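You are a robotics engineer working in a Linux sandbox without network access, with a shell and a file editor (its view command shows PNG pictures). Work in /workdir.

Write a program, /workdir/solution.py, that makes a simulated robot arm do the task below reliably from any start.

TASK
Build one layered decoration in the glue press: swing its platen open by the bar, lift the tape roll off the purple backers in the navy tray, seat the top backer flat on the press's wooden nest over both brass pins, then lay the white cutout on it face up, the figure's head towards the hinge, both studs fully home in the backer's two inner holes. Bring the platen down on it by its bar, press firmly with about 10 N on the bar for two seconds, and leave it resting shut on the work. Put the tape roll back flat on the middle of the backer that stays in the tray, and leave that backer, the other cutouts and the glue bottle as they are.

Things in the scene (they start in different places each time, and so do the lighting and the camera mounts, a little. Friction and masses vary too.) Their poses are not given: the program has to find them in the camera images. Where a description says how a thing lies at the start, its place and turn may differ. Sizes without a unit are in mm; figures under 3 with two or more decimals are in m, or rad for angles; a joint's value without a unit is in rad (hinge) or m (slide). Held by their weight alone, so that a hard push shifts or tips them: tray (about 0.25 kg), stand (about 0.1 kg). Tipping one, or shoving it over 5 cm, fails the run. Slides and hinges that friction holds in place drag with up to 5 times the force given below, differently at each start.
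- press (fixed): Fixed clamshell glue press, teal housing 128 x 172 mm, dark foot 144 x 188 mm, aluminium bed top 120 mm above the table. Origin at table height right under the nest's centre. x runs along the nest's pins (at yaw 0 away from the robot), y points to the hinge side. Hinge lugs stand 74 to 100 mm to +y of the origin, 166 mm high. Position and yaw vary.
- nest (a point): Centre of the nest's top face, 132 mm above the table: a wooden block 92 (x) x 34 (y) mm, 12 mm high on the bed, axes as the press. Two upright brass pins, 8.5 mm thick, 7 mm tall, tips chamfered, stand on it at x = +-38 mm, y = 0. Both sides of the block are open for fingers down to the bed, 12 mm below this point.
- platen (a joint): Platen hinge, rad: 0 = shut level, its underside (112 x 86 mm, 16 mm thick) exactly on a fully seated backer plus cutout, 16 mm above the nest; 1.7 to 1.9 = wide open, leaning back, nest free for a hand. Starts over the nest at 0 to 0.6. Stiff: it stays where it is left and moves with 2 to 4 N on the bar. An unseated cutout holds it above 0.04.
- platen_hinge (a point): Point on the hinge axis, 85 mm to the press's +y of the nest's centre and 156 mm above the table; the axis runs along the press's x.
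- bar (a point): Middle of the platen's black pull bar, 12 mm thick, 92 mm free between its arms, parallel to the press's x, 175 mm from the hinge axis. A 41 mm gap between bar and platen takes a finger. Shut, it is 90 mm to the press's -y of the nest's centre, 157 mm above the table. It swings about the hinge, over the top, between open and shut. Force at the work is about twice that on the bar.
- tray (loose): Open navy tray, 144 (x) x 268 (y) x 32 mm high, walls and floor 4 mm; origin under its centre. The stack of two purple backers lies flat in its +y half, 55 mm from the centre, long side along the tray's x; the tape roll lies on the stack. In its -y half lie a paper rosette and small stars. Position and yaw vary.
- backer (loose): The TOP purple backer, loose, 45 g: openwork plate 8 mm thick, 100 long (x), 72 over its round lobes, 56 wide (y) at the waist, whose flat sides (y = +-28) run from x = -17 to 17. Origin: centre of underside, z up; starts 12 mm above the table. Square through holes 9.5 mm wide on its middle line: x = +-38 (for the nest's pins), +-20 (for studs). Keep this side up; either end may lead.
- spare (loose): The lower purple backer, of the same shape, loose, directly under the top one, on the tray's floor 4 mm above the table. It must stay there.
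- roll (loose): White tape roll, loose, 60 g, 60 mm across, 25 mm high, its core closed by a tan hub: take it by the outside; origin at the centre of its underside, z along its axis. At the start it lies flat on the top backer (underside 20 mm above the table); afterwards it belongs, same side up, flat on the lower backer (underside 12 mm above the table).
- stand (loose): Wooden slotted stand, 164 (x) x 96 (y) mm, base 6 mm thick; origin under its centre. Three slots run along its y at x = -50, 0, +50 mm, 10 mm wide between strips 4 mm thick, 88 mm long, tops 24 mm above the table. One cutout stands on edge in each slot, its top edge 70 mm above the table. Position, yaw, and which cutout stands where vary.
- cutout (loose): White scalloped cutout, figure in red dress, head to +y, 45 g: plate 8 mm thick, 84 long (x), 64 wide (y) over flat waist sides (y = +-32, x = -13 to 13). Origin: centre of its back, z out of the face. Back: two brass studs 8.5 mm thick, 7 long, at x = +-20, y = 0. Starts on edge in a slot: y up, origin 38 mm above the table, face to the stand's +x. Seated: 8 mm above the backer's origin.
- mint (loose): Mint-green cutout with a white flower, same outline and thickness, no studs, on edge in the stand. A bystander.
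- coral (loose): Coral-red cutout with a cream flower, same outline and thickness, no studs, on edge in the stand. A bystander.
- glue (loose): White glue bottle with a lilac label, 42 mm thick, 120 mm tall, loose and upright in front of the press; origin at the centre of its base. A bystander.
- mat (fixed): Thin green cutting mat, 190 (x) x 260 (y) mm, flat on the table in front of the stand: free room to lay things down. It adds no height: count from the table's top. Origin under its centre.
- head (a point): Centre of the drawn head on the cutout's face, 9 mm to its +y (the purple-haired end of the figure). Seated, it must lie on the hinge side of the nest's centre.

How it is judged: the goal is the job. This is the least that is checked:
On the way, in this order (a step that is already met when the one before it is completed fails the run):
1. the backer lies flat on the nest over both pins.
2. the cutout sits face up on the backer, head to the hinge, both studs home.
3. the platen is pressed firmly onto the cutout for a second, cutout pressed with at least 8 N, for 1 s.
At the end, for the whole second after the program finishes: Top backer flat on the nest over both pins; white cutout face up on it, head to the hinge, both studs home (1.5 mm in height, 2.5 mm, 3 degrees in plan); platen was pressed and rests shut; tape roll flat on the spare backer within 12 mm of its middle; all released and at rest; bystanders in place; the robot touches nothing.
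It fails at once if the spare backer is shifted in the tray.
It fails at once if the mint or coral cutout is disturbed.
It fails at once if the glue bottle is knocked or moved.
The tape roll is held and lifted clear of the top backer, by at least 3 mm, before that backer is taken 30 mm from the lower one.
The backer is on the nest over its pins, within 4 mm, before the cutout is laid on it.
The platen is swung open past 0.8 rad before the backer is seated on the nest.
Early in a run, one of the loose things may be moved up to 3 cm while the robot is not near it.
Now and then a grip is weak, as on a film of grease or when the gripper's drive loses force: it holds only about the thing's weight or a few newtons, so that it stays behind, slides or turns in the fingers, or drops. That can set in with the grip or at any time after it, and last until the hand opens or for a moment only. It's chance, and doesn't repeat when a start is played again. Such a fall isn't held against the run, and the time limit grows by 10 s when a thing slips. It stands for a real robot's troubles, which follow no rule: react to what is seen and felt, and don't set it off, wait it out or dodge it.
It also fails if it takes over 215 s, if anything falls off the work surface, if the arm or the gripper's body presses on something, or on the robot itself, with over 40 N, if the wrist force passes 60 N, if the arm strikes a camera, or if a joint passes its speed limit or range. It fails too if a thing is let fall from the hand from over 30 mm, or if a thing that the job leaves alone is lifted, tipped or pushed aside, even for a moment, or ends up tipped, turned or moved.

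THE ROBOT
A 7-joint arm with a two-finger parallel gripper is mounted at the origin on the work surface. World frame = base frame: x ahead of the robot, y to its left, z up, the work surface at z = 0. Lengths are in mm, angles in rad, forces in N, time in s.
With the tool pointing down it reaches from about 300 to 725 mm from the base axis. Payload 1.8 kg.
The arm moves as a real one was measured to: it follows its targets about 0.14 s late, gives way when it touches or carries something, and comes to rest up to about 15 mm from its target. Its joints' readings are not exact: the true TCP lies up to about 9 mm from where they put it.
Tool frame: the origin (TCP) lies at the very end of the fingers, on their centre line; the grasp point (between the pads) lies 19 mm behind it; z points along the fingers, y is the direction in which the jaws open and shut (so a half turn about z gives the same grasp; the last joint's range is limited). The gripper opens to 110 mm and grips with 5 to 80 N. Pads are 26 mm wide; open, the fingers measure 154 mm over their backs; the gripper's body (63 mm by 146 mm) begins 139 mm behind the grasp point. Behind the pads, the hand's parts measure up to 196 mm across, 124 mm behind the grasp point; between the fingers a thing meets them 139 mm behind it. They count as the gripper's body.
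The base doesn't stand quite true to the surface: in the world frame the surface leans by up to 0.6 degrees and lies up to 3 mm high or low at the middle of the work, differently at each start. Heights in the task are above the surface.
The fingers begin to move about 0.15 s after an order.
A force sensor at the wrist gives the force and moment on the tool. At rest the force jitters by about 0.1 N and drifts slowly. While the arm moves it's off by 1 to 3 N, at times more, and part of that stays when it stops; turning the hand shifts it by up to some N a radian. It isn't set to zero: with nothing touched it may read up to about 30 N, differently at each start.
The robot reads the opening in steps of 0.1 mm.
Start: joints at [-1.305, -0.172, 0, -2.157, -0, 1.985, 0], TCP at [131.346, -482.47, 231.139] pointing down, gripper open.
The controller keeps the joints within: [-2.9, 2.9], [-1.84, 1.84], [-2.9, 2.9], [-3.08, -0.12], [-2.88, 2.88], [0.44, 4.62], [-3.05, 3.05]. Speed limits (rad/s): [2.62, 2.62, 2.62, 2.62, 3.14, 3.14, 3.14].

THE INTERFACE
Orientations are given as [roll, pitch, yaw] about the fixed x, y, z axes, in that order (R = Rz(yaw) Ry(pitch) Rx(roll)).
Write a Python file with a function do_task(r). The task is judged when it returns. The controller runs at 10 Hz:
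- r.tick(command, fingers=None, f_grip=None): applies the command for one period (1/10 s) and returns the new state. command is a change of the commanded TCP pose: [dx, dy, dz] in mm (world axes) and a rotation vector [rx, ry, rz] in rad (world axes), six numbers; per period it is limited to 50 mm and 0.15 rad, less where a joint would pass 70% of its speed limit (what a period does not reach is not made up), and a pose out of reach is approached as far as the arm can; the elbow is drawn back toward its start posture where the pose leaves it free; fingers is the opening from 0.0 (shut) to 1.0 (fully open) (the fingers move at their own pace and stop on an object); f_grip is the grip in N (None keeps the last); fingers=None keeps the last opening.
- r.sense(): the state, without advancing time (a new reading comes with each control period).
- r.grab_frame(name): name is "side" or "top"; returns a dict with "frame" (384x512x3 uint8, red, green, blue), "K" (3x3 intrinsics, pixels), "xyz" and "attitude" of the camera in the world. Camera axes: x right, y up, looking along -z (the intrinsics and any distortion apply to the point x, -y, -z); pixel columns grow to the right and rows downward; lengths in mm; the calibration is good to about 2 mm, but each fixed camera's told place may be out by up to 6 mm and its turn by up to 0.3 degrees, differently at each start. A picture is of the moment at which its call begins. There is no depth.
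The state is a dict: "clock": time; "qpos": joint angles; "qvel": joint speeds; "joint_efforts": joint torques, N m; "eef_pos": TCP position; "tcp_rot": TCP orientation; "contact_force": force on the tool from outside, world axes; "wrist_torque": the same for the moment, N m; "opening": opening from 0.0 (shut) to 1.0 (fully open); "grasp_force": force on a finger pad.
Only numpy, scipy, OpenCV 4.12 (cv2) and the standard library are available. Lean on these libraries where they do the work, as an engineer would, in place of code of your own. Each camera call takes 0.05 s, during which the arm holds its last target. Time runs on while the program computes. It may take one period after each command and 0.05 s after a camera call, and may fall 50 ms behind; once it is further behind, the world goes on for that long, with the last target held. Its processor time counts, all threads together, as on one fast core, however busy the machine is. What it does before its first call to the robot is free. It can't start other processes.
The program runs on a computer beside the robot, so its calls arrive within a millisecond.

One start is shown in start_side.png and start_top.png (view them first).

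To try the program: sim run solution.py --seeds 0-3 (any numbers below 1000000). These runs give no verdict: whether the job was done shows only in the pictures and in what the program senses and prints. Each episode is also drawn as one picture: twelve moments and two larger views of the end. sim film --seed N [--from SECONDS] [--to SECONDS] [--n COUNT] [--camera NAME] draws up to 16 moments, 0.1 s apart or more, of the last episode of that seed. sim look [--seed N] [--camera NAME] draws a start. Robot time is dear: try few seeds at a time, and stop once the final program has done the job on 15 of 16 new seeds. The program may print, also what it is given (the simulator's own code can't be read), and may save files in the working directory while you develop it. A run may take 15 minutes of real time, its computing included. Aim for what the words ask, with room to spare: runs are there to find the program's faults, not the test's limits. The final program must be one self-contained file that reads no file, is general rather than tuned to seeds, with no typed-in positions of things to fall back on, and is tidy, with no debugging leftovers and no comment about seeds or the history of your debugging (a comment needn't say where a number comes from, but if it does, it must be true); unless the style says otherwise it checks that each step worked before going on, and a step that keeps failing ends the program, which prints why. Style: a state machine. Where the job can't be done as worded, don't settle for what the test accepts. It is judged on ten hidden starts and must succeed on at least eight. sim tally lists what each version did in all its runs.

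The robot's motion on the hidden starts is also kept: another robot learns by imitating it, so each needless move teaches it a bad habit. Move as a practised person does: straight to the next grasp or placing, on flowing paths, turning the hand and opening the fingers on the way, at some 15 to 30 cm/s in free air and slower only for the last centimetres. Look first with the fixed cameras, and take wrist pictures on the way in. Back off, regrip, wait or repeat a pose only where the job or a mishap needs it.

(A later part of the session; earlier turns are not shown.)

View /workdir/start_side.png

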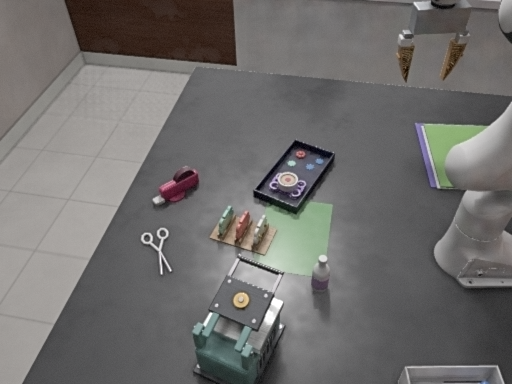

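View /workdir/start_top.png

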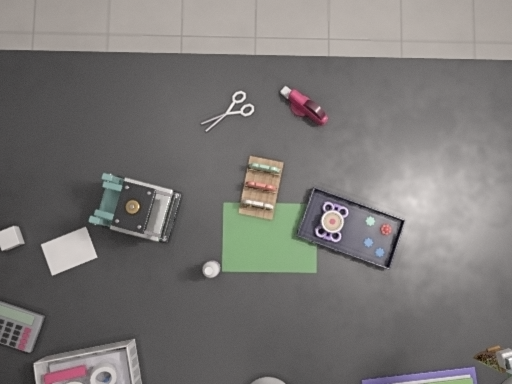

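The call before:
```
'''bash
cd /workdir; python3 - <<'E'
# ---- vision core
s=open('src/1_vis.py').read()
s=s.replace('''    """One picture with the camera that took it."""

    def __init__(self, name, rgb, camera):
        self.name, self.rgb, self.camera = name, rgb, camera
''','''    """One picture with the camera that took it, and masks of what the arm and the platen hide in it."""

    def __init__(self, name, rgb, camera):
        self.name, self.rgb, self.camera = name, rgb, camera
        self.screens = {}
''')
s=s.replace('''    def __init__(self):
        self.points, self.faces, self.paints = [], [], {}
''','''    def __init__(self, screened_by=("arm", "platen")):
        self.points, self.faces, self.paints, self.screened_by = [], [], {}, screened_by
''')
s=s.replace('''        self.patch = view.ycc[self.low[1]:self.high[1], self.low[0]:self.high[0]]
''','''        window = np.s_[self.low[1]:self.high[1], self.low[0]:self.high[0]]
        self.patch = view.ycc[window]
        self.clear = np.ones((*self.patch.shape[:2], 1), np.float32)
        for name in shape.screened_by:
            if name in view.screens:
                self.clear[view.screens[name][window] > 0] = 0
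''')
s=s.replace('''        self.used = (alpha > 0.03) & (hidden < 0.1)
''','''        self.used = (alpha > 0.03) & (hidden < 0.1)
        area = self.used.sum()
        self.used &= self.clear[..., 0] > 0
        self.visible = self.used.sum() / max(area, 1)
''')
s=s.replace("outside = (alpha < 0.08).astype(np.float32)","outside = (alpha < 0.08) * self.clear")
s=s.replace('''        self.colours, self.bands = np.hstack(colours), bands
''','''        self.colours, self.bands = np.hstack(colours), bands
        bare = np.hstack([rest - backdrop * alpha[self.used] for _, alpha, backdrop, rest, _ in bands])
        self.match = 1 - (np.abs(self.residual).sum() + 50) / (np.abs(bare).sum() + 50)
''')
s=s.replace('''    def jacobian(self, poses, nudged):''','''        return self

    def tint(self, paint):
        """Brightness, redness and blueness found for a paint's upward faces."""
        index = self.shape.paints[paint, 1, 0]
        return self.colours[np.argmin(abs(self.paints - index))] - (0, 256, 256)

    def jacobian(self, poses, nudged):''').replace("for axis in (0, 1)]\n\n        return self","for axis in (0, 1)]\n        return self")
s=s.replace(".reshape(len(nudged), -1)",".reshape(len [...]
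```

        shape.box(x - 9, x - 5, -44, 44, 6, 24, "wood", 3 * slot + 3)
    return shape.done()


def make_cutout():
    shape = Shape()
    shape.prism(scalloped(), 0, PLATE, "plate", 0, wall="plate")
    hair = np.array([(10.5, -4), (10.5, 12), (5, 18), (-5, 18), (-10.5, 12), (-10.5, -4)])
    dress = np.array([(7, -1), (-7, -1), (-12, -17), (12, -17)])
    drawing = [(circle(0, 0, 21.5, 16), "disc"), (hair, "hair"), (circle(0, 6, 7.5, 10), "face"), (dress, "dress"),
               (circle(-28, 0, 4.7, 8), "flower"), (circle(28, 0, 4.7, 8), "flower")]
    for layer, (outline, paint) in enumerate(drawing, 1):
        shape.prism(outline, PLATE, PLATE, paint, layer)
    return shape.done()


HAND, PRESS, STAND = make_hand(), make_press(), make_stand()
SHAPES = {"roll": make_pile(add_roll), "backer": make_pile(add_backer), "cutout": make_cutout()}
STACK, ROLL_ON_STACK = make_pile(add_backer, add_backer), make_pile(add_roll, add_backer, add_backer)
E
cat > src/4_scene.py <<'E'


# ---------------------------------------------------------------- finding things

PLANAR = (1, 1, 0.02)
HALF_TURN = np.arange(-np.pi / 2, np.pi / 2, 0.15)
BACKER_PATCH = [(rectangle(-50, 50, -34, 34), 1)]
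THICKNESS = {"roll": 25, "backer": PLATE, "cutout": PLATE}


def blobs(binary, least, most=np.inf):
    """Pixel lists of the connected regions, largest first."""
    _, labels, stats, _ = cv2.connectedComponentsWithStats(binary)
    return [np.argwhere(labels[y:y + height, x:x + width] == i)[:, ::-1] + (x, y)
            for i in 1 + np.argsort(-stats[1:, 4]) for x, y, width, height, area in [stats[i]] if least <= area <= most]


def footprint(view, pixels, z):
    """Pose (x along the longer side) and size of the least rectangle around pixels that lie at height z."""
    hull = cv2.convexHull(pixels.astype(np.int32))[:, 0]
    centre, size, angle = cv2.minAreaRect(np.float32([view.camera.on_plane(pixel, z)[:2] for pixel in hull]))
    return flat(*centre, 0, wrap(np.radians(angle) + np.pi / 2 * (size[0] < size[1]), np.pi)), sorted(size)[::-1]


def sample(image, pixels):
    pixels = np.clip(np.round(pixels).astype(int), 0, (511, 383))
    return image[pixels[..., 1], pixels[..., 0]]


def paint_over(image, camera, points, value=1):
    cv2.fillConvexPoly(image, cv2.convexHull(np.round(camera.project(points)).astype(np.int32)), value)


def corners(*ranges):
    return np.array(np.meshgrid(*ranges)).reshape(len(ranges), -1).T


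def purple(view):
    r, g, b = cv2.split(smooth(view.rgb, 0.8).astype(np.float32))
    return np.clip((np.minimum(r, 3 * b - 2 * r) - g - 4) / (0.06 * b + 3), 0, 1)


def best_match(view, feature, patches, z, near=None):
    """Slides and turns (outline, value) patches over a feature map; returns their best pose and score (1 is perfect)."""
    camera = view.camera
    home = camera.on_plane((256, 192), z) if near is None else np.array([*near[:2], z])
    anchor = camera.project(home)
    low, high = ((0, 0), (512, 384)) if near is None else (anchor - 20, anchor + 20)
    (x0, y0), (x1, y1) = np.clip([low, high], 0, (512, 384)).astype(int)
    window = np.pad(feature, 32)[y0:y1 + 64, x0:x1 + 64]
    best = (-np.inf, None)
    for yaw in HALF_TURN:
        template = np.zeros((65, 65), np.float32)
        for outline, value in patches:
            pixels = camera.project(apply(flat(*home, yaw), np.c_[outline, np.zeros(len(outline))])) - anchor + 32
            cv2.fillPoly(template, [np.round(pixels * 16).astype(np.int32)], value, shift=4)
        scores = cv2.matchTemplate(window, 2 * template - cv2.dilate(template, np.ones((7, 7))), cv2.TM_CCORR)
        _, score, _, (u, v) = cv2.minMaxLoc(scores / template.sum())
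        if score > best[0]:
            best = score, flat(*camera.on_plane((x0 + u, y0 + v), z), yaw)
    return best[1], best[0]


def nudged(pose, x):
    """The pose shifted by x[0], x[1] and turned about the vertical by x[2]."""
    return moved(pose, np.array([x[0], x[1], 0, 0, 0, x[2]]))


def fit_level(view, shape, guess, below=(), **options):
    """Slides and turns a shape, with copies of it at the heights `below`, onto one view."""
    def place(x, _):
        return [raised(nudged(guess, x), height) for height in (0, *below)]

    x, (overlay,) = fit([view], shape, place, (0, 0, 0), PLANAR, **options)
    DEV.show([overlay], place, x)  # DEV
    return nudged(guess, x), overlay


def resemblance(thing, overlay):
    """How well an overlay explains its view, or 0 if the colours found are not the thing's."""
    if overlay.visible < 0.3:
        return 0.0
    if thing == "roll":
        right = overlay.tint("dot")[1] > overlay.tint("roll")[1] + 25 and overlay.tint("roll")[0] > 130
    elif thing == "backer":
        right = overlay.tint("plate")[2] > 14 and overlay.tint("plate")[1] > 4
    else:
        right = (overlay.tint("dress")[1] > overlay.tint("plate")[1] + 25
                 and overlay.tint("hair")[0] < overlay.tint("plate")[0] - 15)
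    return max(overlay.match, 0.0) * right


class Scene:
    """What the cameras show."""

    def __init__(self, robot, calibration, arm):
        self.robot, self.known, self.arm = robot, calibration, arm
        self.platen = self.slot = self.mat = self.glue = None

    def look(self, *names):
        views = []
        for name in names or ("side", "top"):
            shot = self.robot.grab_frame(name)
            attitude = Rotation.from_euler("xyz", shot["attitude"]).as_matrix()
            self.known.told[name] = np.array(shot["K"]), frame(shot["xyz"], attitude)
            views.append(View(name, np.ascontiguousarray(shot["frame"]), self.known.camera(name)))
            self.screen(views[-1])
            DEV.view(views[-1], self)  # DEV
        return views

    def screen(self, view):
        """Marks what the arm and the open platen hide."""
        camera, links, tcp = view.camera, joint_frames(self.arm.q), self.known.tcp(self.arm.q)
        arm = view.screens["arm"] = np.zeros((384, 512), np.uint8)
        shoulder, elbow, wrist, knuckle = links[[0, 3, 4, 6], :3, 3]
        aside, tool = wrist + 85 * links[4, :3, 1], tcp[:3, 2]
        for a, b, radius in ((shoulder, elbow, 80), (elbow, wrist, 62), ((elbow + wrist) / 2, aside, 48),
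                             (aside, knuckle, 55), (knuckle - 45 * tool, knuckle + 70 * tool, 52)):
            ball = np.c_[circle(0, 0, radius, 10), np.zeros(10)] @ camera.pose[:3, :3].T
            paint_over(arm, camera, np.vstack([a + ball, b + ball]))
        paint_over(arm, camera, apply(tcp, corners((-27, 27), (-76, 76), (-235, -155))))
        paint_over(arm, camera, apply(tcp @ flat(0, 0, 0, np.pi / 4), corners((0, 105), (-38, 38), (-290, -240))))
        outline = np.array([(x, y, z) for x in (-15, 15) for y, z in [*FINGER, (43, -120), (43, -150)]])
        for finger in hand_poses(tcp, self.arm.opening, camera)[:2]:
            paint_over(arm, camera, apply(finger, outline))
        view.screens["arm"] = cv2.dilate(arm, np.ones((3, 3)))
        if self.platen is not None and self.platen > 1.2:
            platen = view.screens["platen"] = np.zeros_like(arm)
            pose = platen_pose(self.known.pose("press"), self.platen)
            paint_over(platen, camera, apply(pose, corners((-58, 58), (-185, 0), (-11, 11))))

    def record(self, thing, sightings, height, fresh=True):
        """Files a thing's (view, pose) sightings; `height` is where on the thing the fits are centred."""
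        first = sightings[0][1]
        turns = [wrap(yaw_of(pose) - yaw_of(first)) for _, pose in sightings]
        turn = np.average(turns, weights=[3 if view.name == "top" else 1 for view, _ in sightings])
        if fresh:
            self.known.put(thing, nudged(first, (0, 0, turn)))
        else:
            old = self.known.poses[thing]
            self.known.poses[thing] = nudged(old, (0, 0, wrap(yaw_of(first) + turn - yaw_of(old)) / 2))
        print(thing, [(view.name, pose[:3, 3].round(1), round(yaw_of(pose), 3)) for view, pose in sightings])  # DEV
        for view, pose in sightings:
            self.known.saw_thing(thing, view, pose, height)

    def find_press(self, views):
        """Starts from the brass boss, with the turn and platen angle that best explain the screws and lugs."""
        screws = corners((-42, 42), (-114, -56), (10,))
        clues = []
        for view in views:
            teal = mask(view, "teal")
            housing = blobs(teal, 150)
            discs = [blob for blob in blobs(mask(view, "wood"), 30) if np.ptp(blob, axis=0).max() < 24]
            if not housing or not discs:
                raise Mishap("the press is not in sight", "survey")
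            boss = min(discs, key=lambda blob: np.linalg.norm(blob.mean(0) - housing[0].mean(0))
                       + 3 * np.ptp(np.ptp(blob, axis=0)))
            dots = cv2.morphologyEx(view.ycc[..., 0], cv2.MORPH_TOPHAT, np.ones((7, 7)))
            clues.append(((boss.min(0) + boss.max(0)) / 2, smooth(dots, 1.2), teal * 30.0))
        guesses = []
        for yaw, angle in corners(np.arange(-0.8, 0.8, 0.06), np.arange(0, 0.65, 0.1)):
            press = flat(0, 0, 0, yaw)
            platen = platen_pose(press, angle)
            centre = apply(platen, (0, -85, 13))
            points = np.vstack([apply(platen, screws), apply(press, [(54, 87, 166), (-54, 87, 166)])])
            score, places = 0, []
            for view, (boss, dots, teal) in zip(views, clues):
                places.append(view.camera.on_plane(boss, centre[2]) - centre)
                pixels = view.camera.project(points + places[-1])
                score += sample(dots, pixels[:4]).sum() + sample(teal, pixels[4:]).sum()
            guesses.append((score, *places[0][:2], *places[1][:2], yaw, angle))
        self.record("press", self.fit_press(views, max(guesses)[1:]), 150)

    def fit_press(self, views, start):
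        """Fits the press's place in each view, its turn and the platen's angle."""
        def place(x, view):
            press = flat(*(x[:2] if view.name == "side" else x[2:4]), 0, x[4])
            return [press, platen_pose(press, x[5])]

        x, overlays = fit(views, PRESS, place, start, (1, 1, 1, 1, 0.015, 0.015))
        DEV.show(overlays, place, x)  # DEV
        print("platen", x[5].round(3), [(round(o.match, 2), round(o.visible, 2)) for o in overlays])  # DEV
        self.platen = x[5]
        return [(view, place(x, view)[0]) for view in views]

    def find_platen(self, views, angles):
        """Measures the platen's angle, starting from the likeliest of `angles`; returns the press's sightings."""
        press = self.known.pose("press")

        def match(angle):
            poses = [press, platen_pose(press, angle)]
            return sum(Overlay(view, PRESS, poses).draw(poses, 1.2).match for view in views)

        start = max(angles, key=match) if len(angles) > 1 else angles[0]
        return self.fit_press(views, (*press[:2, 3], *press[:2, 3], yaw_of(press), start))

    def find_stack(self, views):
        """The two backers in the tray with the roll on them."""
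        top = views[-1]
        near = self.known.pose("backer")[:3, 3] if "backer" in self.known.poses else None
        guess, score = best_match(top, purple(top), BACKER_PATCH + [(circle(0, 0, 34), 0)], 20, near)
        print("stack", score)  # DEV
        if score < 0.12:
            raise Mishap("the backers are not in sight", "survey")

        def place(x, _):
            backer = raised(nudged(guess, x), -PLATE)
            return [nudged(guess, (*x[3:], 0)), backer, raised(backer, -PLATE)]

        rolls, backers = [], []
        for view in views:
            dots = [(view.camera.on_plane(blob.mean(0), 45) - guess[:3, 3])[:2] for blob in blobs(mask(view, "red"), 3)]
            dot = min([dot for dot in dots if np.linalg.norm(dot) < 40], key=np.linalg.norm, default=(0, 0))
            x, overlays = fit([view], ROLL_ON_STACK, place, (0, 0, 0, *dot), (*PLANAR, 1, 1))
            DEV.show(overlays, place, x)  # DEV
            rolls.append((view, place(x, view)[0]))
            backers.append((view, place(x, view)[1]))
        self.record("roll", rolls, 20)
        self.record("backer", backers, PLATE)
        self.known.put("spare", raised(self.known.pose("backer"), -PLATE))

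    def find_stand(self, top):
        """The stand, and the slot of the white cutout, which is less red than coral and more so than mint."""
        wood = blobs(cv2.morphologyEx(mask(top, "wood"), cv2.MORPH_CLOSE, np.ones((7, 7))), 800)
        if not wood:
            raise Mishap("the stand is not in sight", "survey")
        stand, _ = fit_level(top, STAND, footprint(top, wood[0], 6)[0])
        edge = corners((-2, 0, 2), range(-30, 31, 5), (60,))
        redness = [sample(top.ycc[..., 1], top.camera.project(apply(stand, edge + (x, 0, 0)))).mean() for x in SLOTS]
        self.slot = SLOTS[np.argsort(redness)[1]]
        self.record("stand", [(top, stand)], 35)

    def follow_stand(self, view, reach=0):
        """Finds the stand again in one view, up to `reach` mm from where it was."""
        stand = self.known.pose("stand")
        if reach:
            feature = cv2.morphologyEx(mask(view, "wood"), cv2.MORPH_CLOSE, np.ones((7, 7))) & (1 - view.screens["arm"])
            board = apply(stand, corners(range(-80, 81, 8), range(-46, 47, 7), (6,)))
            shifts = corners(range(-reach, reach + 1, 3), range(-reach, reach + 1, 3), (0,))
            scores = sample(feature, view.camera.project(board + shifts[:, None])).mean(1)
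            stand = nudged(stand, shifts[np.argmax(scores - 1e-3 * np.linalg.norm(shifts, axis=1))])
        stand, overlay = fit_level(view, STAND, stand)
        print("follow stand", between(self.known.pose("stand"), stand).round(3), round(overlay.match, 2), round(overlay.visible, 2))  # DEV
        if overlay.visible > 0.5:
            self.record("stand", [(view, stand)], 35, np.linalg.norm(between(self.known.pose("stand"), stand)[:2]) > 6)

    def find_mat(self, top):
        mats = [footprint(top, blob, 0) for blob in blobs(mask(top, "green"), 1500)]
        if not mats:
            raise Mishap("the mat is not in sight", "survey")
        self.mat = min(mats, key=lambda mat: abs(mat[1][0] - 255) + abs(mat[1][1] - 185))[0]

    def find_glue(self, views):
        """Looks around the mat for a round white thing with a white cap and a lilac label."""
        side, top = views
        grid = self.mat[:2, 3] + corners(range(-260, 261, 4), range(-260, 261, 4))

        def at(view, image, z):
            return np.maximum(sample(image, view.camera.project(np.c_[grid, np.full(len(grid), z)])), 0)

        white = top.ycc[..., 0] - np.abs(top.ycc[..., 1:] - 256).sum(-1)
        score = (at(top, cv2.blur(white, (11, 11)) - cv2.blur(white, (27, 27)), 85)
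                 * at(side, cv2.blur(side.ycc[..., 0], (5, 5)) - cv2.blur(side.ycc[..., 0], (21, 21)), 115)
                 * (0.05 + at(side, cv2.blur(purple(side), (9, 7)), 20)))
        self.glue = grid[np.argmax(score)]
        print("glue", self.glue.round(), score.max())  # DEV

    def sight_hand(self):
        """Finds the fingers in the side view and corrects the calibration by them; returns the view."""
        q, opening = self.arm.q, self.arm.opening
        view, = self.look("side")
        tcp = self.known.tcp(q)

        def place(x, _):
            return hand_poses(frame(tcp[:3, 3] + view.camera.pose[:3, :2] @ x, tcp[:3, :3]), opening, view.camera)

        x, (overlay,) = fit([view], HAND, place, (0, 0), (1, 1))
        DEV.show([overlay], place, x)  # DEV
        print("hand", tcp[:3, 3].round(), x.round(1), round(overlay.match, 2), round(overlay.visible, 2))  # DEV
        if overlay.match > 0.5:
            self.known.saw_hand(q, view, place(x, view)[-1])
        return view

    def follow(self, thing, views, guess, spread=(0,)):
        """Sightings of a thing that should lie level near `guess`, in those views that show it well."""
        shape, below = (STACK, (-PLATE,)) if thing == "backer" and self.on_spare(guess) else (SHAPES[thing], ())
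        sightings = []
        for view in views:
            start = guess
            if len(spread) > 1:
                overlay = Overlay(view, shape, [guess], margin=7 + max(spread) // 2)
                start = max((nudged(guess, shift) for shift in corners(spread, spread, (0,))),
                            key=lambda pose: resemblance(thing, overlay.draw([pose], 1.7)))
            pose, overlay = fit_level(view, shape, start, below)
            print("follow", thing, view.name, between(guess, pose).round(2), round(resemblance(thing, overlay), 2), round(overlay.visible, 2))  # DEV
            if resemblance(thing, overlay) > 0.45:
                sightings.append((view, pose))
                guess, spread = pose, (0,)
        return sightings

    def on_spare(self, pose):
        offset = between(self.known.pose("spare"), pose)
        return np.linalg.norm(offset[:2]) < 8 and offset[2] > PLATE / 2

    def see_in_hand(self, thing, view, expected):
        """The held thing's pose in the hand as the side view shows it: slid along the pads or turned between them."""
        tcp = self.known.tcp(self.arm.q)

        def held(x):
            return frame((x[0], 0, x[1])) @ expected @ frame(rotation=rot(y=x[2]))

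        def place(x, _):
            return [tcp @ held(x)]

        x, (overlay,) = fit([view], SHAPES[thing], place, (0, 0, 0), (1, 1, 0.03))
        DEV.show([overlay], place, x)  # DEV
        print("in hand", x.round(2), round(resemblance(thing, overlay), 2), round(overlay.visible, 2))  # DEV
        return held(x) if resemblance(thing, overlay) > 0.45 else None

    def search(self, thing, views):
        """The full pose of a thing that may lie anywhere with its face up, or None."""
        side, top = views
        shape, spare, thickness = SHAPES[thing], self.known.pose("spare"), THICKNESS[thing]
        if thing == "backer":
            feature = purple(top)
            paint_over(feature, top.camera, apply(spare, corners((-54, 54), (-40, 40), (PLATE,))), 0.45)
            guess, _ = best_match(top, feature, BACKER_PATCH, 20)
            starts = [raised(guess, -PLATE) @ flat(*shift) for shift in corners((-6, 0, 6), (-6, 0, 6), (0,), (-0.15, 0, 0.15))]
        else:
            marks = [top.camera.on_plane(blob.mean(0), 12 + thickness) for blob in blobs(mask(top, "red"), 3, 110)]
            turns, mark = ([0], 0) if thing == "roll" else (np.arange(0, 2 * np.pi, 0.3), 10)
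            starts = [flat(*spot[:2], 12, turn) @ frame((0, mark, 0)) for spot in marks for turn in turns
                      if 250 < np.linalg.norm(spot[:2]) < 900]

        def score(pose, among):
            return sum(resemblance(thing, Overlay(view, shape, [pose]).draw([pose], 1.3)) for view in among)

        def along_ray(pose, z):
            face = top.camera.on_plane(top.camera.project(pose[:3, 3] + (0, 0, thickness)), z + thickness)
            return frame(face - (0, 0, thickness), pose[:3, :3])

        results = []
        for start in sorted(starts, key=lambda pose: -score(pose, [top]))[:3]:
            start = max((along_ray(start, z) for z in range(0, 165, 6)), key=lambda pose: score(pose, views))
            beneath = [spare] * (thing == "backer" and np.linalg.norm(between(spare, start)[:3]) < 110)

            def place(x, _):
                return [moved(start, x), *beneath]

            x, overlays = fit(views, STACK if beneath else shape, place, np.zeros(6), (1, 1, 1, 0.03, 0.03, 0.02),
                              blurs=(1.7,) * 5 + (1.2,) * 3 + (0.7,) * 3)
            DEV.show(overlays, place, x)  # DEV
            scores = [resemblance(thing, overlay) for overlay in overlays]
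            print("search", moved(start, x)[:3, 3].round(1), rotvec(moved(start, x)[:3, :3]).round(2), np.round(scores, 2))  # DEV
            if min(scores) > 0.4:
                results.append((sum(scores), moved(start, x)))
        return max(results, key=lambda result: result[0])[1] if results else None
E
rm src/4_job.py; cat > src/5_job.py <<'E'


# ---------------------------------------------------------------- the job

BAR_TILT, WIDE_OPEN = 0.35, 1.86
BAR_FORCE, WORK_FORCE = 10.0, 7.0  # on the bar: in all, and at least so much beyond the hinge's drag
LAY_TILT, PINCH_DEPTH = 0.66, 22
# For each part: its width in the jaws, the opening on the way in, the fingertips' height over its underside, the grip.
GRIPS = {"roll": (60, 80, 4, 25), "backer": (56, 72, 1.8, 45), "cutout": (64, 84, -3, 45)}
MOST_MISHAPS, TIME_LIMIT = 4, 205


def box_distance(points, pose, half):
    local = (points[..., :2] - pose[:2, 3]) @ pose[:2, :2]
    return np.linalg.norm(np.maximum(abs(local) - half, 0), axis=-1)


def tilt_of(pose):
    return np.arccos(min(abs(pose[2, 2]), 1.0))


def wrist_turn(pose):
    """Roughly the last joint's angle for a hand pose."""
    return wrap(np.arctan2(pose[1, 3], pose[0, 3]) - yaw_of(pose))


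class Job:
    """Each state is a method that does one step and returns the next state's name, or raises a Mishap."""

    def __init__(self, robot):
        self.known = Calibration()
        self.arm = Arm(robot, self.known)
        self.scene = Scene(robot, self.known, self.arm)
        self.in_hand = None  # the held part's pose in the tool's frame
        self.seated = {}  # for each seated part, the joints and its pose in the hand when it went home
        self.pressed = False

    def run(self):
        state, mishaps = "survey", Counter()
        while state != "done":
            if self.arm.state["clock"] > TIME_LIMIT:
                print(f"Stopped before {state}: out of time.")
                return
            print(f"{self.arm.state['clock']:5.1f} s  {state}")
            try:
                state = getattr(self, state)()
            except Mishap as mishap:
                mishaps[state] += 1
                self.arm.brake()
                if mishap.resume is None or mishaps[state] >= MOST_MISHAPS:
                    self.arm.held = None
                    self.arm.run()
                    print(f"Stopped in {state}: {mishap}.")
                    return
                print(f"         {mishap}")
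                state = mishap.resume
        print("The decoration is pressed and the roll is back.")

    # ------------------------------------------------------------ room to move

    def obstacles(self, points, skip=None):
        """(plan distance from the points, height) of each thing on the table."""
        known, plan = self.known, points[..., :2]
        found = [(box_distance(points, known.pose("spare") @ frame((0, -55, 0)), (78, 138)), 32),
                 (box_distance(points, known.pose("stand"), (82, 48)), 24),
                 (box_distance(points, known.pose("stand"), (56, 44)), 70),
                 (box_distance(points, known.pose("press") @ frame((0, 10, 0)), (72, 106)), 150),
                 (np.linalg.norm(plan - self.scene.glue, axis=-1) - 28, 120)]
        if skip != "roll":
            roll = known.pose("roll")
            found.append((np.linalg.norm(plan - roll[:2, 3], axis=-1) - 30, roll[2, 3] + 25))
        return found

    def clearance(self, points, skip=None):
        """Least distance from each row of points to the things on the table."""
        return np.min([np.maximum(distance, points[..., 2] - top) for distance, top in self.obstacles(points, skip)],
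                      axis=(0, -1))

    def mat_spots(self, margin):
        return apply(self.scene.mat, corners(np.linspace(margin - 130, 130 - margin, 15),
                                             np.linspace(margin - 95, 95 - margin, 9), (0,)))

    def travel(self, goal, hang=0.0, leave=25.0, height=0.0):
        """Goes to the goal in one rounded path: up by `leave` at least, over what is in the way, and down.

        `hang` is how far the load reaches below the fingertips.
        """
        arm = self.arm
        start = arm.goal
        line = np.linspace(start[:3, 3], goal[:3, 3], 25)
        floor = np.max([np.where(distance < 68 + top / 6, top + hang + 18, 0)
                        for distance, top in self.obstacles(line, arm.held and arm.held[0])], axis=0)
        height = max(height, floor.max(), goal[2, 3] if goal[2, 3] > start[2, 3] else 0)
        rise = max(height - start[2, 3], leave)
        if rise > 0:
            arm.stroke(raised(start, rise), overlap=0.3)
        top = arm.goal[2, 3]
        duration, ramp = timing(rise / 270)
        urgent = min(max(leave, floor[:6].max() - start[2, 3]), rise)
        share = next(share for share in np.linspace(0, 1, 21) if rise * ease(share, ramp) >= urgent - 1e-6)
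        overlap = (1 - share) * duration + 0.25
        over = raised(goal, min(top, max(height, goal[2, 3])) - goal[2, 3])
        if abs(wrist_turn(over) - wrist_turn(start)) > 2.6:
            arm.stroke(nudged(arm.goal, (0, 0, (wrist_turn(start) - wrist_turn(over)) / 2)), overlap)
        arm.stroke(over, overlap)
        if over[2, 3] > goal[2, 3] + 0.5:
            arm.stroke(goal, overlap=0.55)

    def step_aside(self):
        """Lifts the hand and draws it back to the robot's right, so that both cameras see all the work."""
        self.travel(upright((250, -300, 200), -0.6), leave=40, height=200)
        self.arm.run()

    # ------------------------------------------------------------ touch and grip

    def feel_down(self, depth, speed=20, threshold=2.5):
        """Creeps on down from the current goal; tells whether something was touched."""
        arm = self.arm
        duration = depth / speed
        arm.add(lambda share: np.array([0, 0, -depth * share, 0, 0, 0]), duration, overlap=0.2)
        history = []
        while arm.remaining > 0.03:
            arm.tick()
            history.append((arm.force[2], arm.integral))
            if len(history) < 3:
                continue
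            rise = arm.force[2] - np.median([force for force, _ in history[-8:-2]])
            lag = arm.pose[2, 3] - arm.reference(arm.time)[2, 3]
            creeping = arm.remaining < duration - 0.15
            if rise > 7 or creeping and (rise > 2 * threshold or rise > threshold and lag > 0.3 or lag > 5):
                arm.integral = history[-3][1]
                arm.halt(arm.reference(arm.time)[:3, 3] + (0, 0, lag))
                print("touch", arm.pose[:3, 3].round(1), round(rise, 1), round(lag, 1))  # DEV
                return True
        return False

    def descend(self, goal, speed=100):
        """The last stretch to a grip; stops short if a finger lands on something."""
        arm = self.arm
        arm.stroke(goal, overlap=0.3, speed=speed)
        rest = arm.force[2]
        while arm.remaining > 0.03:
            integral = arm.integral
            arm.tick()
            if arm.force[2] - rest > 7:
                arm.integral = integral
                arm.halt(arm.pose[:3, 3] + (0, 0, 1))
        arm.settle()

    def clench(self, name, width, squeeze):
        """Closes the jaws on a thing, once more if the grip feels weak."""
        arm = self.arm
        arm.squeeze = squeeze
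        for _ in range(2):
            for arm.jaws in (width + 4, width - 2):
                arm.tick()
            arm.jaws = 0
            for _ in range(8):
                before = arm.opening
                arm.tick()
                if abs(arm.opening - before) < 0.15 and arm.opening < width + 6:
                    break
            print("clench", round(arm.opening, 1), round(arm.state["grasp_force"], 1))  # DEV
            if not -6 < arm.opening - width < 3:
                raise Mishap(f"the jaws did not close on the {name}", f"find_{name}")
            if arm.state["grasp_force"] > squeeze / 2:
                break
            arm.jaws = width + 14
            arm.wait(0.4)
        arm.held = name, arm.opening

    def release(self, opening):
        arm = self.arm
        arm.held = None
        if arm.push.any():
            arm.halt()
            arm.push = arm.push * 0.4
            arm.tick()
            arm.push = np.zeros(3)
        arm.jaws = opening
        arm.wait(0.3)
        arm.yielding = RIGID
        arm.halt()

    def grip_pose(self, thing, turn):
        return self.known.pose(thing) @ flat(0, 0, GRIPS[thing][2], turn) @ frame(rotation=DOWN)

    def grasp(self, thing, turn):
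        """Closes on a part that lies between the fingers and notes how it sits in them."""
        width, _, _, squeeze = GRIPS[thing]
        self.clench(thing, width, squeeze)
        pose = np.linalg.inv(self.arm.pose) @ self.known.pose(thing)
        print("grasp", pose[:3, 3].round(2))  # DEV
        self.in_hand = frame((pose[0, 3], 0, pose[2, 3]),
                             rot(y=np.arctan2(-pose[0, 2], -pose[2, 2])) @ DOWN @ rot(z=-turn))

    def pick(self, thing, turn):
        """Takes a part from above, the jaws turned by `turn` from across its waist."""
        arm = self.arm
        self.travel(self.grip_pose(thing, turn) @ frame((0, 0, -THICKNESS[thing] - 26)), leave=self.leave())
        arm.run(0.9)
        arm.jaws = GRIPS[thing][1]
        arm.run(0.25)
        self.scene.sight_hand()
        self.descend(self.grip_pose(thing, turn))
        self.grasp(thing, turn)

    def leave(self):
        """How far the empty hand must rise to be clear of what it has just let go of."""
        return max(34.0 - self.arm.goal[2, 3], 0.0)

    def roll_turn(self, yaw):
        """The turn that takes the roll with the hand at `yaw`, or, if the roll leans, by its level diameter."""
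        roll = self.known.pose("roll")
        if tilt_of(roll) > 0.1:
            yaw += wrap(np.arctan2(roll[1, 2], roll[0, 2]) - yaw, np.pi)
        local = roll[:3, :3].T @ (np.cos(yaw), np.sin(yaw), 0)
        return np.arctan2(local[1], local[0])

    def set_roll_down(self, position):
        target = flat(*position, yaw_of(self.known.pose("spare")) - 0.5)
        hand = upright(position, yaw_of(target)) @ frame(-self.in_hand[:3, 3])
        self.travel(raised(hand, 11), hang=self.in_hand[2, 3], leave=10)
        self.arm.run(0.5)
        if not self.feel_down(20):
            raise Mishap("there is nothing under the roll", None)
        self.known.put("roll", flat(*(self.arm.pose @ self.in_hand)[:2, 3], position[2], 0))
        self.release(GRIPS["roll"][1])

    # ------------------------------------------------------------ seating a part

    def seat_pose(self, thing):
        """Where the part belongs; the cutout goes where the hand felt the backer go home."""
        if "backer" not in self.seated:
            return raised(self.known.pose("press"), NEST_TOP)
        q, in_hand = self.seated["backer"]
        backer, press = self.known.tcp(q) @ in_hand, self.known.pose("press")
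        yaw = yaw_of(press) + wrap(yaw_of(backer) - yaw_of(press), np.pi)
        return flat(*backer[:2, 3], backer[2, 3] + PLATE * (thing == "cutout"), yaw)

    def seating_hand(self, thing):
        return self.seat_pose(thing) @ np.linalg.inv(self.in_hand)

    def bear_down(self):
        """Pushes the part down, letting the chamfers steer it, until it sinks no more."""
        arm = self.arm
        arm.yielding, arm.push = SOFT, np.array([0, 0, -7.0])
        heights = []
        while len(heights) < 15 and (len(heights) < 4 or heights[-3] - heights[-1] > 0.15):
            arm.halt()
            arm.tick()
            heights.append(arm.pose[2, 3])
            print("  seat", between(self.target, arm.pose).round(3), arm.force.round(1))  # DEV

    def feel_around(self):
        """Slides the part in a widening spiral; tells whether it dropped in or is held from all sides."""
        arm = self.arm
        arm.yielding, arm.push = SOFT_IN_HEIGHT, np.array([0, 0, -4.0])
        start, integral, strayed = arm.pose, arm.integral, 0.0

        def spiral(share):
            radius, angle = 6.5 * np.sqrt(share), 22 * np.sqrt(share)
            return np.array([radius * np.cos(angle), radius * np.sin(angle), 0, 0, 0, 0.015 * np.sin(45 * share)])

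        arm.add(spiral, 9.0)
        found = False
        while arm.remaining > 0.03 and not found:
            arm.tick()
            offset = between(start, arm.pose)
            strayed = max(strayed, np.linalg.norm(offset[:2]))
            missed = np.linalg.norm(between(arm.pose, arm.reference(arm.time))[:2])
            found = offset[2] < -2.5 or (missed > 2.5 and strayed < 1.3 and arm.remaining < 6.5)
            print("  spiral", between(self.target, arm.pose).round(2), between(self.target, arm.reference(arm.time))[:2].round(1), arm.force.round(1))  # DEV
        arm.integral = integral
        arm.halt()
        return found

    def seat(self, thing):
        """Carries the part to the nest and lowers it home."""
        arm, scene = self.arm, self.scene
        hang = self.in_hand[2, 3] + PIN * (thing == "cutout")
        self.travel(raised(self.seating_hand(thing), PIN + 20), hang, leave=8)
        arm.run(0.25)
        seen = scene.see_in_hand(thing, scene.sight_hand(), self.in_hand)
        if seen is not None:
            slip = between(self.in_hand, seen)
            if np.linalg.norm(slip[:3]) > 4.5 or np.linalg.norm(slip[3:]) > 0.15:
                self.in_hand = seen
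        target = self.seating_hand(thing)
        self.target = target  # DEV
        target = nudged(target, DEV.miss(thing))  # DEV
        arm.stroke(raised(target, PIN + 4), overlap=0.3, speed=60)
        if not self.feel_down(PIN + 14, speed=15):
            raise Mishap(f"there is nothing under the {thing}", None)
        first = arm.pose[2, 3]
        self.bear_down()
        if arm.pose[2, 3] > max(target[2, 3] + 3.2, first - 4):
            if not self.feel_around():
                raise Mishap(f"the {thing} does not go home", f"seat_{thing}")
            self.bear_down()
        scene.look("side")  # DEV
        self.seated[thing] = arm.q, self.in_hand
        self.release(GRIPS[thing][0] + 11)

    def is_seated(self, thing, pose):
        offset = between(self.seat_pose(thing), pose)
        return (np.linalg.norm(offset[:2]) < 3.5 and abs(offset[2]) < 3.5 and tilt_of(pose) < 0.08
                and abs(wrap(yaw_of(pose) - yaw_of(self.seat_pose(thing)), np.pi * (1 + (thing == "cutout")))) < 0.09)

    def check_seated(self, thing, views):
        sightings = self.scene.follow(thing, views, self.seat_pose(thing))
        if not sightings or not all(self.is_seated(thing, pose) for _, pose in sightings):
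            raise Mishap(f"the {thing} does not look seated", f"find_{thing}")

    # ------------------------------------------------------------ working the platen

    def reach_for_bar(self, depth):
        """Brings the open fingers to just above the bar; returns what gives the grip's pose."""
        def grip():
            press = self.known.pose("press")
            return upright(bar_point(press, self.scene.platen), yaw_of(press), BAR_TILT) @ frame((0, 0, depth))

        arm = self.arm
        hover = grip() @ frame((0, 0, -depth - 28))
        beside = np.linalg.norm(between(arm.goal, hover)[:2]) < 200 and hover[2, 3] > arm.goal[2, 3]
        self.travel(hover, leave=max(hover[2, 3] - arm.goal[2, 3] - 70, 0) * beside)
        arm.run(1.0)
        arm.jaws = 38
        arm.run(0.25)
        return grip

    def take_bar(self, grip):
        arm = self.arm
        self.descend(grip)
        self.bar_rest = arm.force
        arm.yielding = SOFT
        self.clench("bar", 12, 45)
        arm.halt()

    def bar_angle(self, depth):
        """The platen's angle if the bar lies `depth` behind the fingertips."""
        local = apply(np.linalg.inv(self.known.pose("press")) @ self.arm.pose, (0, 0, -depth)) - HINGE
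        return np.arctan2(local[2], -local[1])

    def swing(self, end, depth):
        """Swings the gripped bar about the hinge; returns the hinge's drag as felt at the bar.

        The effort along the arc grows until the hand keeps up; across the arc the path gives way.
        """
        arm, press, start = self.arm, self.known.pose("press"), self.scene.platen
        sense, origin = np.sign(end - start), bar_point(press, start)
        duration, ramp = timing(abs(end - start) * BAR_RADIUS / 160)
        duration, ramp = duration + 0.4, min(ramp * 1.3, 0.5)
        arm.add(lambda share: np.r_[bar_point(press, start + (end - start) * ease(share, ramp)) - origin, 0, 0, 0], duration)
        effort, drags, given = 0.0, [], np.zeros(6)
        while arm.remaining > 0.03:
            angle = self.scene.platen = self.bar_angle(depth)
            platen = platen_pose(press, angle)
            radial, tangent, felt = -platen[:3, 1], sense * platen[:3, 2], arm.force - self.bar_rest
            effort = np.clip(effort + 0.14 * between(arm.pose, arm.reference(arm.time))[:3] @ tangent, -3, 32)
            arm.push = effort * tangent
            give = np.r_[np.clip(0.3 * felt @ radial, -2, 2) * radial, 0, 0, 0]
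            arm.base, arm.goal, given = moved(arm.base, give), moved(arm.goal, give), given + give
            if abs(angle - end) > 0.1:
                drags.append(-felt @ tangent)
            if np.linalg.norm(given) > 28 or np.linalg.norm(felt) > 40 or arm.opening > 20:
                raise Mishap("the bar does not follow the hand", "find_bar")
            arm.tick()
            print("  swing", np.round([angle, np.linalg.norm(given), effort, -felt @ tangent, felt @ radial, arm.opening], 2))  # DEV
        return float(np.median(drags[-9:])) if len(drags) > 5 else None

    def leave_bar(self):
        self.release(38)
        self.arm.stroke(self.arm.goal @ frame((0, 0, -48)))

    # ------------------------------------------------------------ states: the job

    def survey(self):
        scene = self.scene
        views = scene.look()
        scene.find_press(views)
        scene.find_stack(views)
        scene.find_stand(views[1])
        scene.find_mat(views[1])
        scene.find_glue(views)
        return "open_platen"

    def open_platen(self):
        grip = self.reach_for_bar(25)
        self.scene.sight_hand()
        self.take_bar(grip(), )
        self.drag = self.swing(WIDE_OPEN, 25)
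        self.leave_bar()
        if "cutout" in self.seated:
            return "find_cutout"
        if self.bar_angle(25) < 1.7:
            raise Mishap("the platen did not swing wide open", "find_bar")
        top, = self.scene.look("top")
        self.scene.find_stack([top])
        return "lift_roll"

    def lift_roll(self):
        """Takes the roll, first touching the backer beside it to learn the height of the stack."""
        arm, scene, known = self.arm, self.scene, self.known
        turn = self.roll_turn(yaw_of(known.pose("backer")) - 1.15)
        self.travel(raised(self.grip_pose("roll", turn), 50), leave=0, height=arm.goal[2, 3] * 0.45)
        arm.run(1.2)
        arm.jaws = GRIPS["roll"][1]
        arm.run(0.25)
        view = scene.sight_hand()
        before = known.pose("roll")
        sightings = scene.follow("roll", [view], before)
        if not sightings or np.linalg.norm(between(before, sightings[0][1])[:2]) > 7:
            raise Mishap("the roll is not where it was", "look_again")
        scene.record("roll", sightings, 20, fresh=False)
        arm.stroke(raised(self.grip_pose("roll", turn), 9), overlap=0.3, speed=100)
        if not self.feel_down(24) or not known.touched(arm.q, TRAY_FLOOR + 2 * PLATE):
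            raise Mishap("the backer under the roll is not at its height", "look_again")
        arm.stroke(self.grip_pose("roll", turn))
        arm.run()
        self.grasp("roll", turn)
        views = scene.look()
        sightings = scene.find_platen(views, [scene.platen])
        if scene.platen < 1.7:
            raise Mishap("the platen is not wide open", "find_bar")
        scene.record("press", sightings, NEST_TOP, fresh=False)
        scene.find_glue(views)
        scene.follow_stand(views[0], reach=36)
        return "park_roll"

    def park_roll(self):
        spots = self.mat_spots(33)
        room = self.clearance(spots[:, None] + np.c_[circle(0, 0, 45), np.zeros(14)], skip="roll")
        cost = (0.8 * np.linalg.norm(spots - self.known.pose("spare")[:3, 3], axis=1)
                - np.linalg.norm(spots - self.scene.mat[:3, 3], axis=1) + 20 * np.maximum(30 - room, 0))
        self.set_roll_down(spots[np.argmin(cost)])
        sightings = self.scene.follow("backer", self.scene.look(), self.known.pose("backer"))
        if not sightings:
            raise Mishap("the backer is not where it was", "find_backer")
        self.scene.record("backer", sightings, PLATE)
        return "pick_backer"

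    def pick_backer(self):
        backer = self.known.pose("backer")
        if abs(wrap(yaw_of(backer) - yaw_of(self.known.pose("press")))) > np.pi / 2:
            self.known.poses["backer"] = backer @ flat(0, 0, 0, np.pi)
        self.seated.pop("backer", None)
        self.pick("backer", 0)
        return "seat_backer"

    def seat_backer(self):
        self.seat("backer")
        return "draw_cutout"

    def draw_cutout(self):
        """Pinches the white cutout by its top edge and draws it out of its slot."""
        arm, scene = self.arm, self.scene

        def grip():
            stand = self.known.pose("stand")
            return upright(apply(stand, (scene.slot, 0, 70 - PINCH_DEPTH)), yaw_of(stand) + np.pi / 2)

        scene.follow_stand(*scene.look("top"), reach=36)
        self.travel(raised(grip(), PINCH_DEPTH + 24), leave=14)
        arm.run(1.0)
        arm.jaws = 28
        arm.run(0.25)
        view = scene.sight_hand()
        scene.follow_stand(view)
        self.descend(grip(), speed=80)
        self.check_seated("backer", [view, *scene.look("top")])
        self.clench("cutout", PLATE, 25)
        self.reach = arm.pose[2, 3] - 6
        return "lay_cutout"

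    def plan_laying(self):
        """A spot on the mat for the cutout's lower edge and a turn, with room for the leaning and the upright hand."""
        hand = np.vstack([corners((-30, 30), (y,), (z,)) for y, z in
                          ((-50, 0), (-70, -40), (-90, -80), (-98, -140), (-75, -230))]
                         + [corners((-80, 80), (0,), (-250, -300, -350))])
        regrip = np.vstack([corners((-46, 0, 46), (-15, 32, 80), (0,)), corners((-20, 20), (-55, 115), (80, 120))])
        spots, options = self.mat_spots(35), []
        for turn in np.arange(-0.2, 1.0, 0.15):
            pose = upright((0, 0, 0), turn, -LAY_TILT) @ frame((0, 0, -self.reach))
            room = self.clearance(spots[:, None] + np.vstack([apply(pose, hand), apply(flat(0, 0, 0, turn), regrip)]))
            wrist = np.linalg.norm((spots + apply(pose, (0, 0, -TOOL)))[:, :2], axis=1)
            cost = (np.linalg.norm(spots - self.known.pose("stand")[:3, 3], axis=1) + 20 * np.maximum(30 - room, 0)
                    + 10 * np.maximum(320 - wrist, 0) + 40 * abs(turn - 0.4))
            best = np.argmin(cost)
            options.append((cost[best], turn, *spots[best]))
            print("  lay", np.round([*options[-1], room[best], wrist[best]], 2))  # DEV
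        _, turn, *spot = min(options)
        return flat(*spot, turn)

    def lay_cutout(self):
        """Leans the cutout's lower edge on the mat and lets it down on its back along the opening finger."""
        arm = self.arm
        edge = self.plan_laying()
        target = upright(edge[:3, 3], yaw_of(edge), -LAY_TILT) @ frame((0, -4, -self.reach))
        self.travel(raised(target, 13), hang=self.reach, leave=50)
        arm.run(0.5)
        if not self.feel_down(24, threshold=2.0):
            raise Mishap("there is nothing under the cutout", None)
        arm.held = None
        for arm.jaws in np.linspace(14, 98, 8):
            arm.tick()
        arm.wait(0.1)
        arm.stroke(moved(arm.goal, np.r_[edge[:3, :3] @ (0, 20, 24), 0, 0, 0]))
        arm.run(0.15)
        sightings = self.scene.follow("cutout", self.scene.look(), edge @ frame((0, 28, PIN)), spread=(-9, -3, 3, 9))
        if not sightings:
            raise Mishap("the cutout does not lie where it was laid", "find_cutout")
        self.scene.record("cutout", sightings, PLATE)
        return "pick_cutout"

    def pick_cutout(self):
        def strain(turn):
            seating = self.seat_pose("cutout") @ flat(0, 0, 0, turn)
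            return max(abs(wrist_turn(self.grip_pose("cutout", turn))), abs(wrist_turn(seating)))

        self.seated.pop("cutout", None)
        self.pick("cutout", min((0, np.pi), key=strain))
        return "seat_cutout"

    def seat_cutout(self):
        self.seat("cutout")
        return "shut_platen"

    def shut_platen(self):
        grip = self.reach_for_bar(19)
        view = self.scene.sight_hand()
        if self.scene.platen > 1.6:
            self.check_seated("cutout", [view, *self.scene.look("top")])
        self.take_bar(grip())
        self.drag = self.swing(0.02, 19) or self.drag
        return "press"

    def press(self):
        """Bears on the bar until it has stood still under the full force for two seconds."""
        arm = self.arm
        wanted, firm = max(BAR_FORCE, self.drag + WORK_FORCE), 0
        for _ in range(60):
            height, felt = arm.pose[2, 3], (arm.force - self.bar_rest)[2]
            arm.halt()
            arm.push = np.array([0, 0, np.clip(arm.push[2] - np.clip(0.4 * (wanted - felt), -2, 2), -36, 0)])
            arm.tick()
            print("  press", felt.round(1), arm.push.round(1), arm.pose[:3, 3].round(1), self.bar_angle(19).round(3))  # DEV
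            firm = firm + 1 if felt > wanted - 1.5 and abs(arm.pose[2, 3] - height) < 0.3 else 0
            if self.bar_angle(19) < -0.12:
                raise Mishap("the fingers slide down the bar", "find_bar")
            if firm >= 2 / PERIOD:
                print(f"         pressed with {felt:.1f} N, the hinge's drag being {self.drag:.1f} N")
                self.leave_bar()
                self.pressed, self.scene.platen = True, 0.0
                return "fetch_roll"
        raise Mishap("the bar does not take the force", "find_bar")

    def fetch_roll(self):
        scene, known = self.scene, self.known
        self.pick("roll", self.roll_turn(yaw_of(known.pose("spare")) - 0.5))
        views = scene.look()
        sightings = scene.follow("backer", views, known.pose("spare"))
        if sightings:
            scene.record("spare", sightings, PLATE)
        scene.find_platen(views, [0.0])
        return "return_roll"

    def return_roll(self):
        arm, scene = self.arm, self.scene
        home = raised(self.known.pose("spare"), PLATE)
        self.set_roll_down(home[:3, 3])
        arm.stroke(raised(arm.goal, 70))
        arm.run()
        sightings = scene.follow("roll", scene.look("side"), home)
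        if not sightings or np.linalg.norm(between(home, sightings[0][1])[:2]) > 8:
            raise Mishap("the roll does not lie on the middle of the spare", "find_roll")
        if scene.platen > 0.045:
            self.pressed = False
            raise Mishap("the platen does not rest shut", "open_platen")
        return "done"

    # ------------------------------------------------------------ states: after a mishap

    def look_again(self):
        self.step_aside()
        self.scene.find_stack(self.scene.look())
        return "lift_roll"

    def find_bar(self):
        arm, scene = self.arm, self.scene
        if arm.held and arm.held[0] == "roll":
            self.release(GRIPS["roll"][1])
            arm.stroke(raised(arm.goal, 40))
        else:
            self.leave_bar()
            arm.stroke(moved(arm.goal, np.array([0, -150, 30, 0, 0, 0])), overlap=0.3)
            arm.run()
            scene.find_platen(scene.look(), np.arange(0, 1.95, 0.1))
        return "shut_platen" if "cutout" in self.seated else "open_platen"

    def locate(self, thing):
        """Opens the hand and looks for a part, from out of the way if need be; files and returns its pose."""
        arm = self.arm
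        arm.run()
        if arm.opening > 3:
            self.release(arm.opening + 12)
        pose = self.scene.search(thing, self.scene.look())
        if pose is None:
            self.step_aside()
            pose = self.scene.search(thing, self.scene.look())
        if pose is None:
            return None
        underside = pose[2, 3] - PIN * (thing == "cutout")
        level = min((0, TRAY_FLOOR, 12, 20, BED_TOP), key=lambda level: abs(level - underside))
        if tilt_of(pose) < 0.09 and abs(level - underside) < 3.5:
            pose = flat(*pose[:2, 3], pose[2, 3] + level - underside, yaw_of(pose))
        if tilt_of(pose) > 0.8 or not 290 < np.linalg.norm(pose[:2, 3]) < 730:
            raise Mishap(f"the {thing} lies where the hand cannot take it", None)
        self.known.put(thing, pose)
        return pose

    def find_roll(self):
        pose = self.locate("roll")
        if pose is None:
            raise Mishap("the roll is nowhere to be seen right side up", "find_roll")
        if self.pressed:
            return "fetch_roll"
        if pose[2, 3] == 0:
            return "pick_backer"
        self.pick("roll", self.roll_turn(yaw_of(self.arm.goal)))
        return "park_roll"

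    def find_backer(self):
        pose = self.locate("backer")
        if pose is None or np.linalg.norm(between(self.known.pose("spare"), pose)[:3]) < PLATE - 2:
            raise Mishap("the top backer is nowhere to be seen", "find_backer")
        return "draw_cutout" if "backer" in self.seated and self.is_seated("backer", pose) else "pick_backer"

    def find_cutout(self):
        pose = self.locate("cutout")
        if pose is None:
            raise Mishap("the cutout is nowhere to be seen face up", "find_cutout")
        return "shut_platen" if "cutout" in self.seated and self.is_seated("cutout", pose) else "pick_cutout"


def do_task(r):
    Job(r).run()
E
sed -i 's/take_bar(grip(), )/take_bar(grip())/' src/5_job.py
sed -i '1s/^/from collections import Counter\n\n/' src/1_vis.py
sed -i 's/yaws=dict(sc.known.yaws)/poses={k:sc.known.pose(k) for k in sc.known.poses},screens=v.screens/; s/^DEV=Dev()/Dev.miss=lambda s,t:MISS.pop(t,(0,0,0))\nMISS={}\nDEV=Dev()/' src/9_dev.py
cat >> vv.py <<'E'
E
sed -i "s|im=v\['rgb'\]\[...,::-1\];|im=v['rgb'][...,::-1].copy();[cv2.drawContours(im,cv2.findContours(m,0,1)[0],-1,(0,255,255)) for m in v.get('screens',{}).values() if len(sys.argv)>5];|" vv.py
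sh go.sh 1; ./L 1 'swing|  press|  lay'; python3 v.py 1; python3 vv.py 1 0 99 1.3 s
```

```text
seed 1: ran (63.16 s, 2.26 s of it while the program computed)
  peaks (forces smoothed over 0.04 s; joint_speed as a share of its limit): {'wrist_N': 15.65, 'joint_speed': 0.57}
  printed:
      0.0 s  survey
    platen 0.41 [((0.95), (1.0)), ((0.95), (1.0))]
      update [0. 0.] [14.79 13.04]
      update [ 2.62 -0.98] [2.67 2.37]
    stack 0.3674947917461395
    roll [('side', ([ 556.2, -176.2,   20. ]), (0.079)), ('top', ([ 554. , -167.1,   20. ]), (0.079))]
      update [-0.14 -1.08] [10.26  7.15]
      update [0.77 0.  ] [1.62 1.02]
    backer [('side', ([ 558.1, -174.8,   12. ]), (-0.008)), ('top', ([ 556.4, -166.1,   12. ]), (-0.001))]
      update [-0.06 -1.39] [10.16  7.12]
      update [0.09 0.16] [1.09 0.75]
    stand [('top', ([646.8,  34.3,   0. ]), (0.24))]
      update [-1.02  0.34] [10.84 10.72]
    glue [433. 117.] 3622.6313
      0.0 s  open_platen
    hand [584. 241. 251.] [ 3.8 -4.9] 0.91 1.0
      update [-1.96 -2.49] [1.69 2.07]
    clench 8.4 45.0
    stack 0.31144776940345764
    roll [('top', ([ 557.2, -170.8,   20. ]), (0.079))]
      update [0. 0.] [10.93 10.85]
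    backer [('top', ([ 559.7, -169.8,   12. ]), (0.001))]
      update [0. 0.] [10.77 10.69]
      9.1 s  lift_roll
    hand [ 558. -169.   81.] [ 3.5 -3.6] 0.86 1.0
      update [-1.26 -1.31] [0.76 0.61]
    follow roll side [0.23 1.56 0.   0.   0.   0.52] 0.85 1.0
    roll [('side', ([ 557.3, -171.3,   20. ]), (0.594))]
      update [0.01 0.24] [0.63 0.66]
    touch [ 557.4 -173.2   17.1] 5.3 1.1
      update [-2.91] [2.47]
    clench 57.2 25.0
    grasp [0.12 0.18 3.63]
    platen 1.861 [((0.95), (1.0)), ((0.93), (1.0))]
      update [-0.12 -0.04] [0.35 0.61]
      update [-0.14 -0.17] [0.68 0.65]
    glue [433. 117.] 4892.5103
    follow stand [ 0.866 -2.024  0.     0.     0.     0.024] 0.9 1.0
    stand [('side', ([652. ,  24.4,   0. ]), (0.264))]
      update [0.12 0.62] [0.64 0.66]
     15.0 s  park_roll
    touch [393.5 -87.9   4.5] 7.2 -0.1
    follow backer side [ 1.23 -1.01  0.    0.    0.    0.01] 0.79 1.0
    follow backer top [-0.43  0.51  0.    0.    0.   -0.01] 0.87 1.0
    backer [('side', ([ 562. , -175.4,   12. ]), (0.013)), ('top', ([ 561.5, -174.9,   12. ]), (0.003))]
      update [0. 0.] [10.1   7.08]
      update [ 0.17 -0.15] [0.92 0.65]
     17.6 s  pick_backer
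    hand [ 555. -172.   45.] [0.3 0.4] 0.84 1.0
      update [-0.09  0.16] [0.36 0.46]
    clench 52.8 45.0
    grasp [-0.08  0.02  1.9 ]
     20.8 s  seat_backer
    hand [573. 313. 163.] [-0.1  2.5] 0.77 1.0
      update [0.05 1.27] [0.5  0.69]
    in hand [1.17 1.61 0.01] 0.74 0.55
    touch [572.2 327.4 134.6] 5.8 0.7
      seat [ 0.333 -0.651  0.518 -0.    -0.    -0.001] [ 0.  -4.3  5.7]
      seat [ 0.263 -0.694  0.38   0.     0.001 -0.001] [-0.6 -4.4  8.8]
      seat [ 0.248 -0.708  0.397  0.     0.001 -0.001] [-0.  -4.3  8.2]
      seat [ 0.235 -0.717  0.413 -0.     0.    -0.001] [ 0.4 -4.2  7.5]
     25.7 s  draw_cutout
    follow stand [-0.483  0.868  0.     0.     0.    -0.013] 0.91 1.0
    stand [('top', ([649.9,  26.4,   0. ]), (0.238))]
      update [ 0.31 -0.18] [0.63 0.58]
    hand [601.  17. 110.] [ 0.9 -1.5] 0.86 1.0
      update [-0.35 -0.59] [0.31 0.43]
    follow stand [ 0.616 -1.497  0.     0.     0.     0.019] 0.9 1.0
    stand [('side', ([650.9,  24. ,   0. ]), (0.264))]
      update [0.06 0.56] [0.33 0.54]
    follow backer side [-0.22  1.51  0.    0.    0.    0.  ] 0.92 0.61
    follow backer top [-0.15  0.69  0.    0.    0.   -0.  ] 0.85 1.0
    clench 6.5 25.0
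    touch [367.3  24.4  36.5] 4.7 1.8
    follow cutout side [-2.29  5.17  0.    0.    0.    0.03] 0.91 0.9
    follow cutout top [0.35 1.64 0.   0.   0.   0.01] 0.0 0.45
    cutout [('side', ([363.5,  25.4,   7. ]), (0.577))]
      update [0. 0.] [11.44  9.05]
     34.2 s  pick_cutout
    hand [363.  24.  44.] [0.6 1.6] 0.83 1.0
      update [-0.23  0.63] [0.39 0.5 ]
    clench 60.9 45.0
    grasp [-0.11  0.07 -3.09]
     38.7 s  seat_cutout
    hand [566. 321. 162.] [-1.1 -0. ] 0.78 0.92
      update [ 0.55 -0.03] [0.37 0.53]
    in hand [-0.77 -2.41 -0.16] 0.0 0.38
    touch [572.6 327.2 135.7] 4.4 0.6
      seat [ 0.514  0.094 -1.094 -0.    -0.001  0.   ] [ 0.2 -3.5  3.8]
      seat [ 0.457  0.069 -1.196 -0.    -0.001  0.   ] [ 0.  -3.7  6.2]
      seat [ 0.424  0.046 -1.199 -0.001 -0.001  0.   ] [ 0.3 -3.1  5.9]
      seat [ 0.412  0.03  -1.168 -0.    -0.001  0.   ] [ 0.8 -2.9  4.9]
     43.3 s  shut_platen
    hand [544. 449. 347.] [ 0.9 -0.3] 0.94 0.94
      update [-0.57 -0.22] [0.48 0.61]
    follow cutout side [-0.42  1.42  0.    0.    0.    0.02] 0.97 0.39
    follow cutout top [-0.19  0.9   0.    0.    0.   -0.01] 0.91 1.0
    clench 8.4 45.0
     53.9 s  fetch_roll
    hand [393. -87.  63.] [-0.2  1. ] 0.86 1.0
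      update [0.07 0.4 ] [0.34 0.45]
    clench 57.3 25.0
    grasp [-0.12  0.25  3.87]
    follow backer side [ 1.44 -6.33  0.    0.    0.    0.01] 0.78 1.0
    follow backer top [-0.16 -0.23  0.    0.    0.   -0.01] 0.87 1.0
    spare [('side', ([ 561.2, -176.1,    4. ]), (0.011)), ('top', ([ 561. , -176.3,    4. ]), (0.006))]
      update [0. 0.] [10.04  7.06]
      update [-0.08 -0.05] [0.9  0.63]
    platen -0.007 [((0.95), (1.0)), ((0.95), (1.0))]
     57.9 s  return_roll
    touch [ 561.8 -176.6   14.6] 3.5 2.9
    follow roll side [0.97 0.76 0.   0.   0.   0.56] 0.85 0.9
    The decoration is pressed and the roll is back.
    saved /workdir/data/run_371272.pkl
seed 1 drawn, picture: /workdir/pics/film_14_1.png
1 run
```

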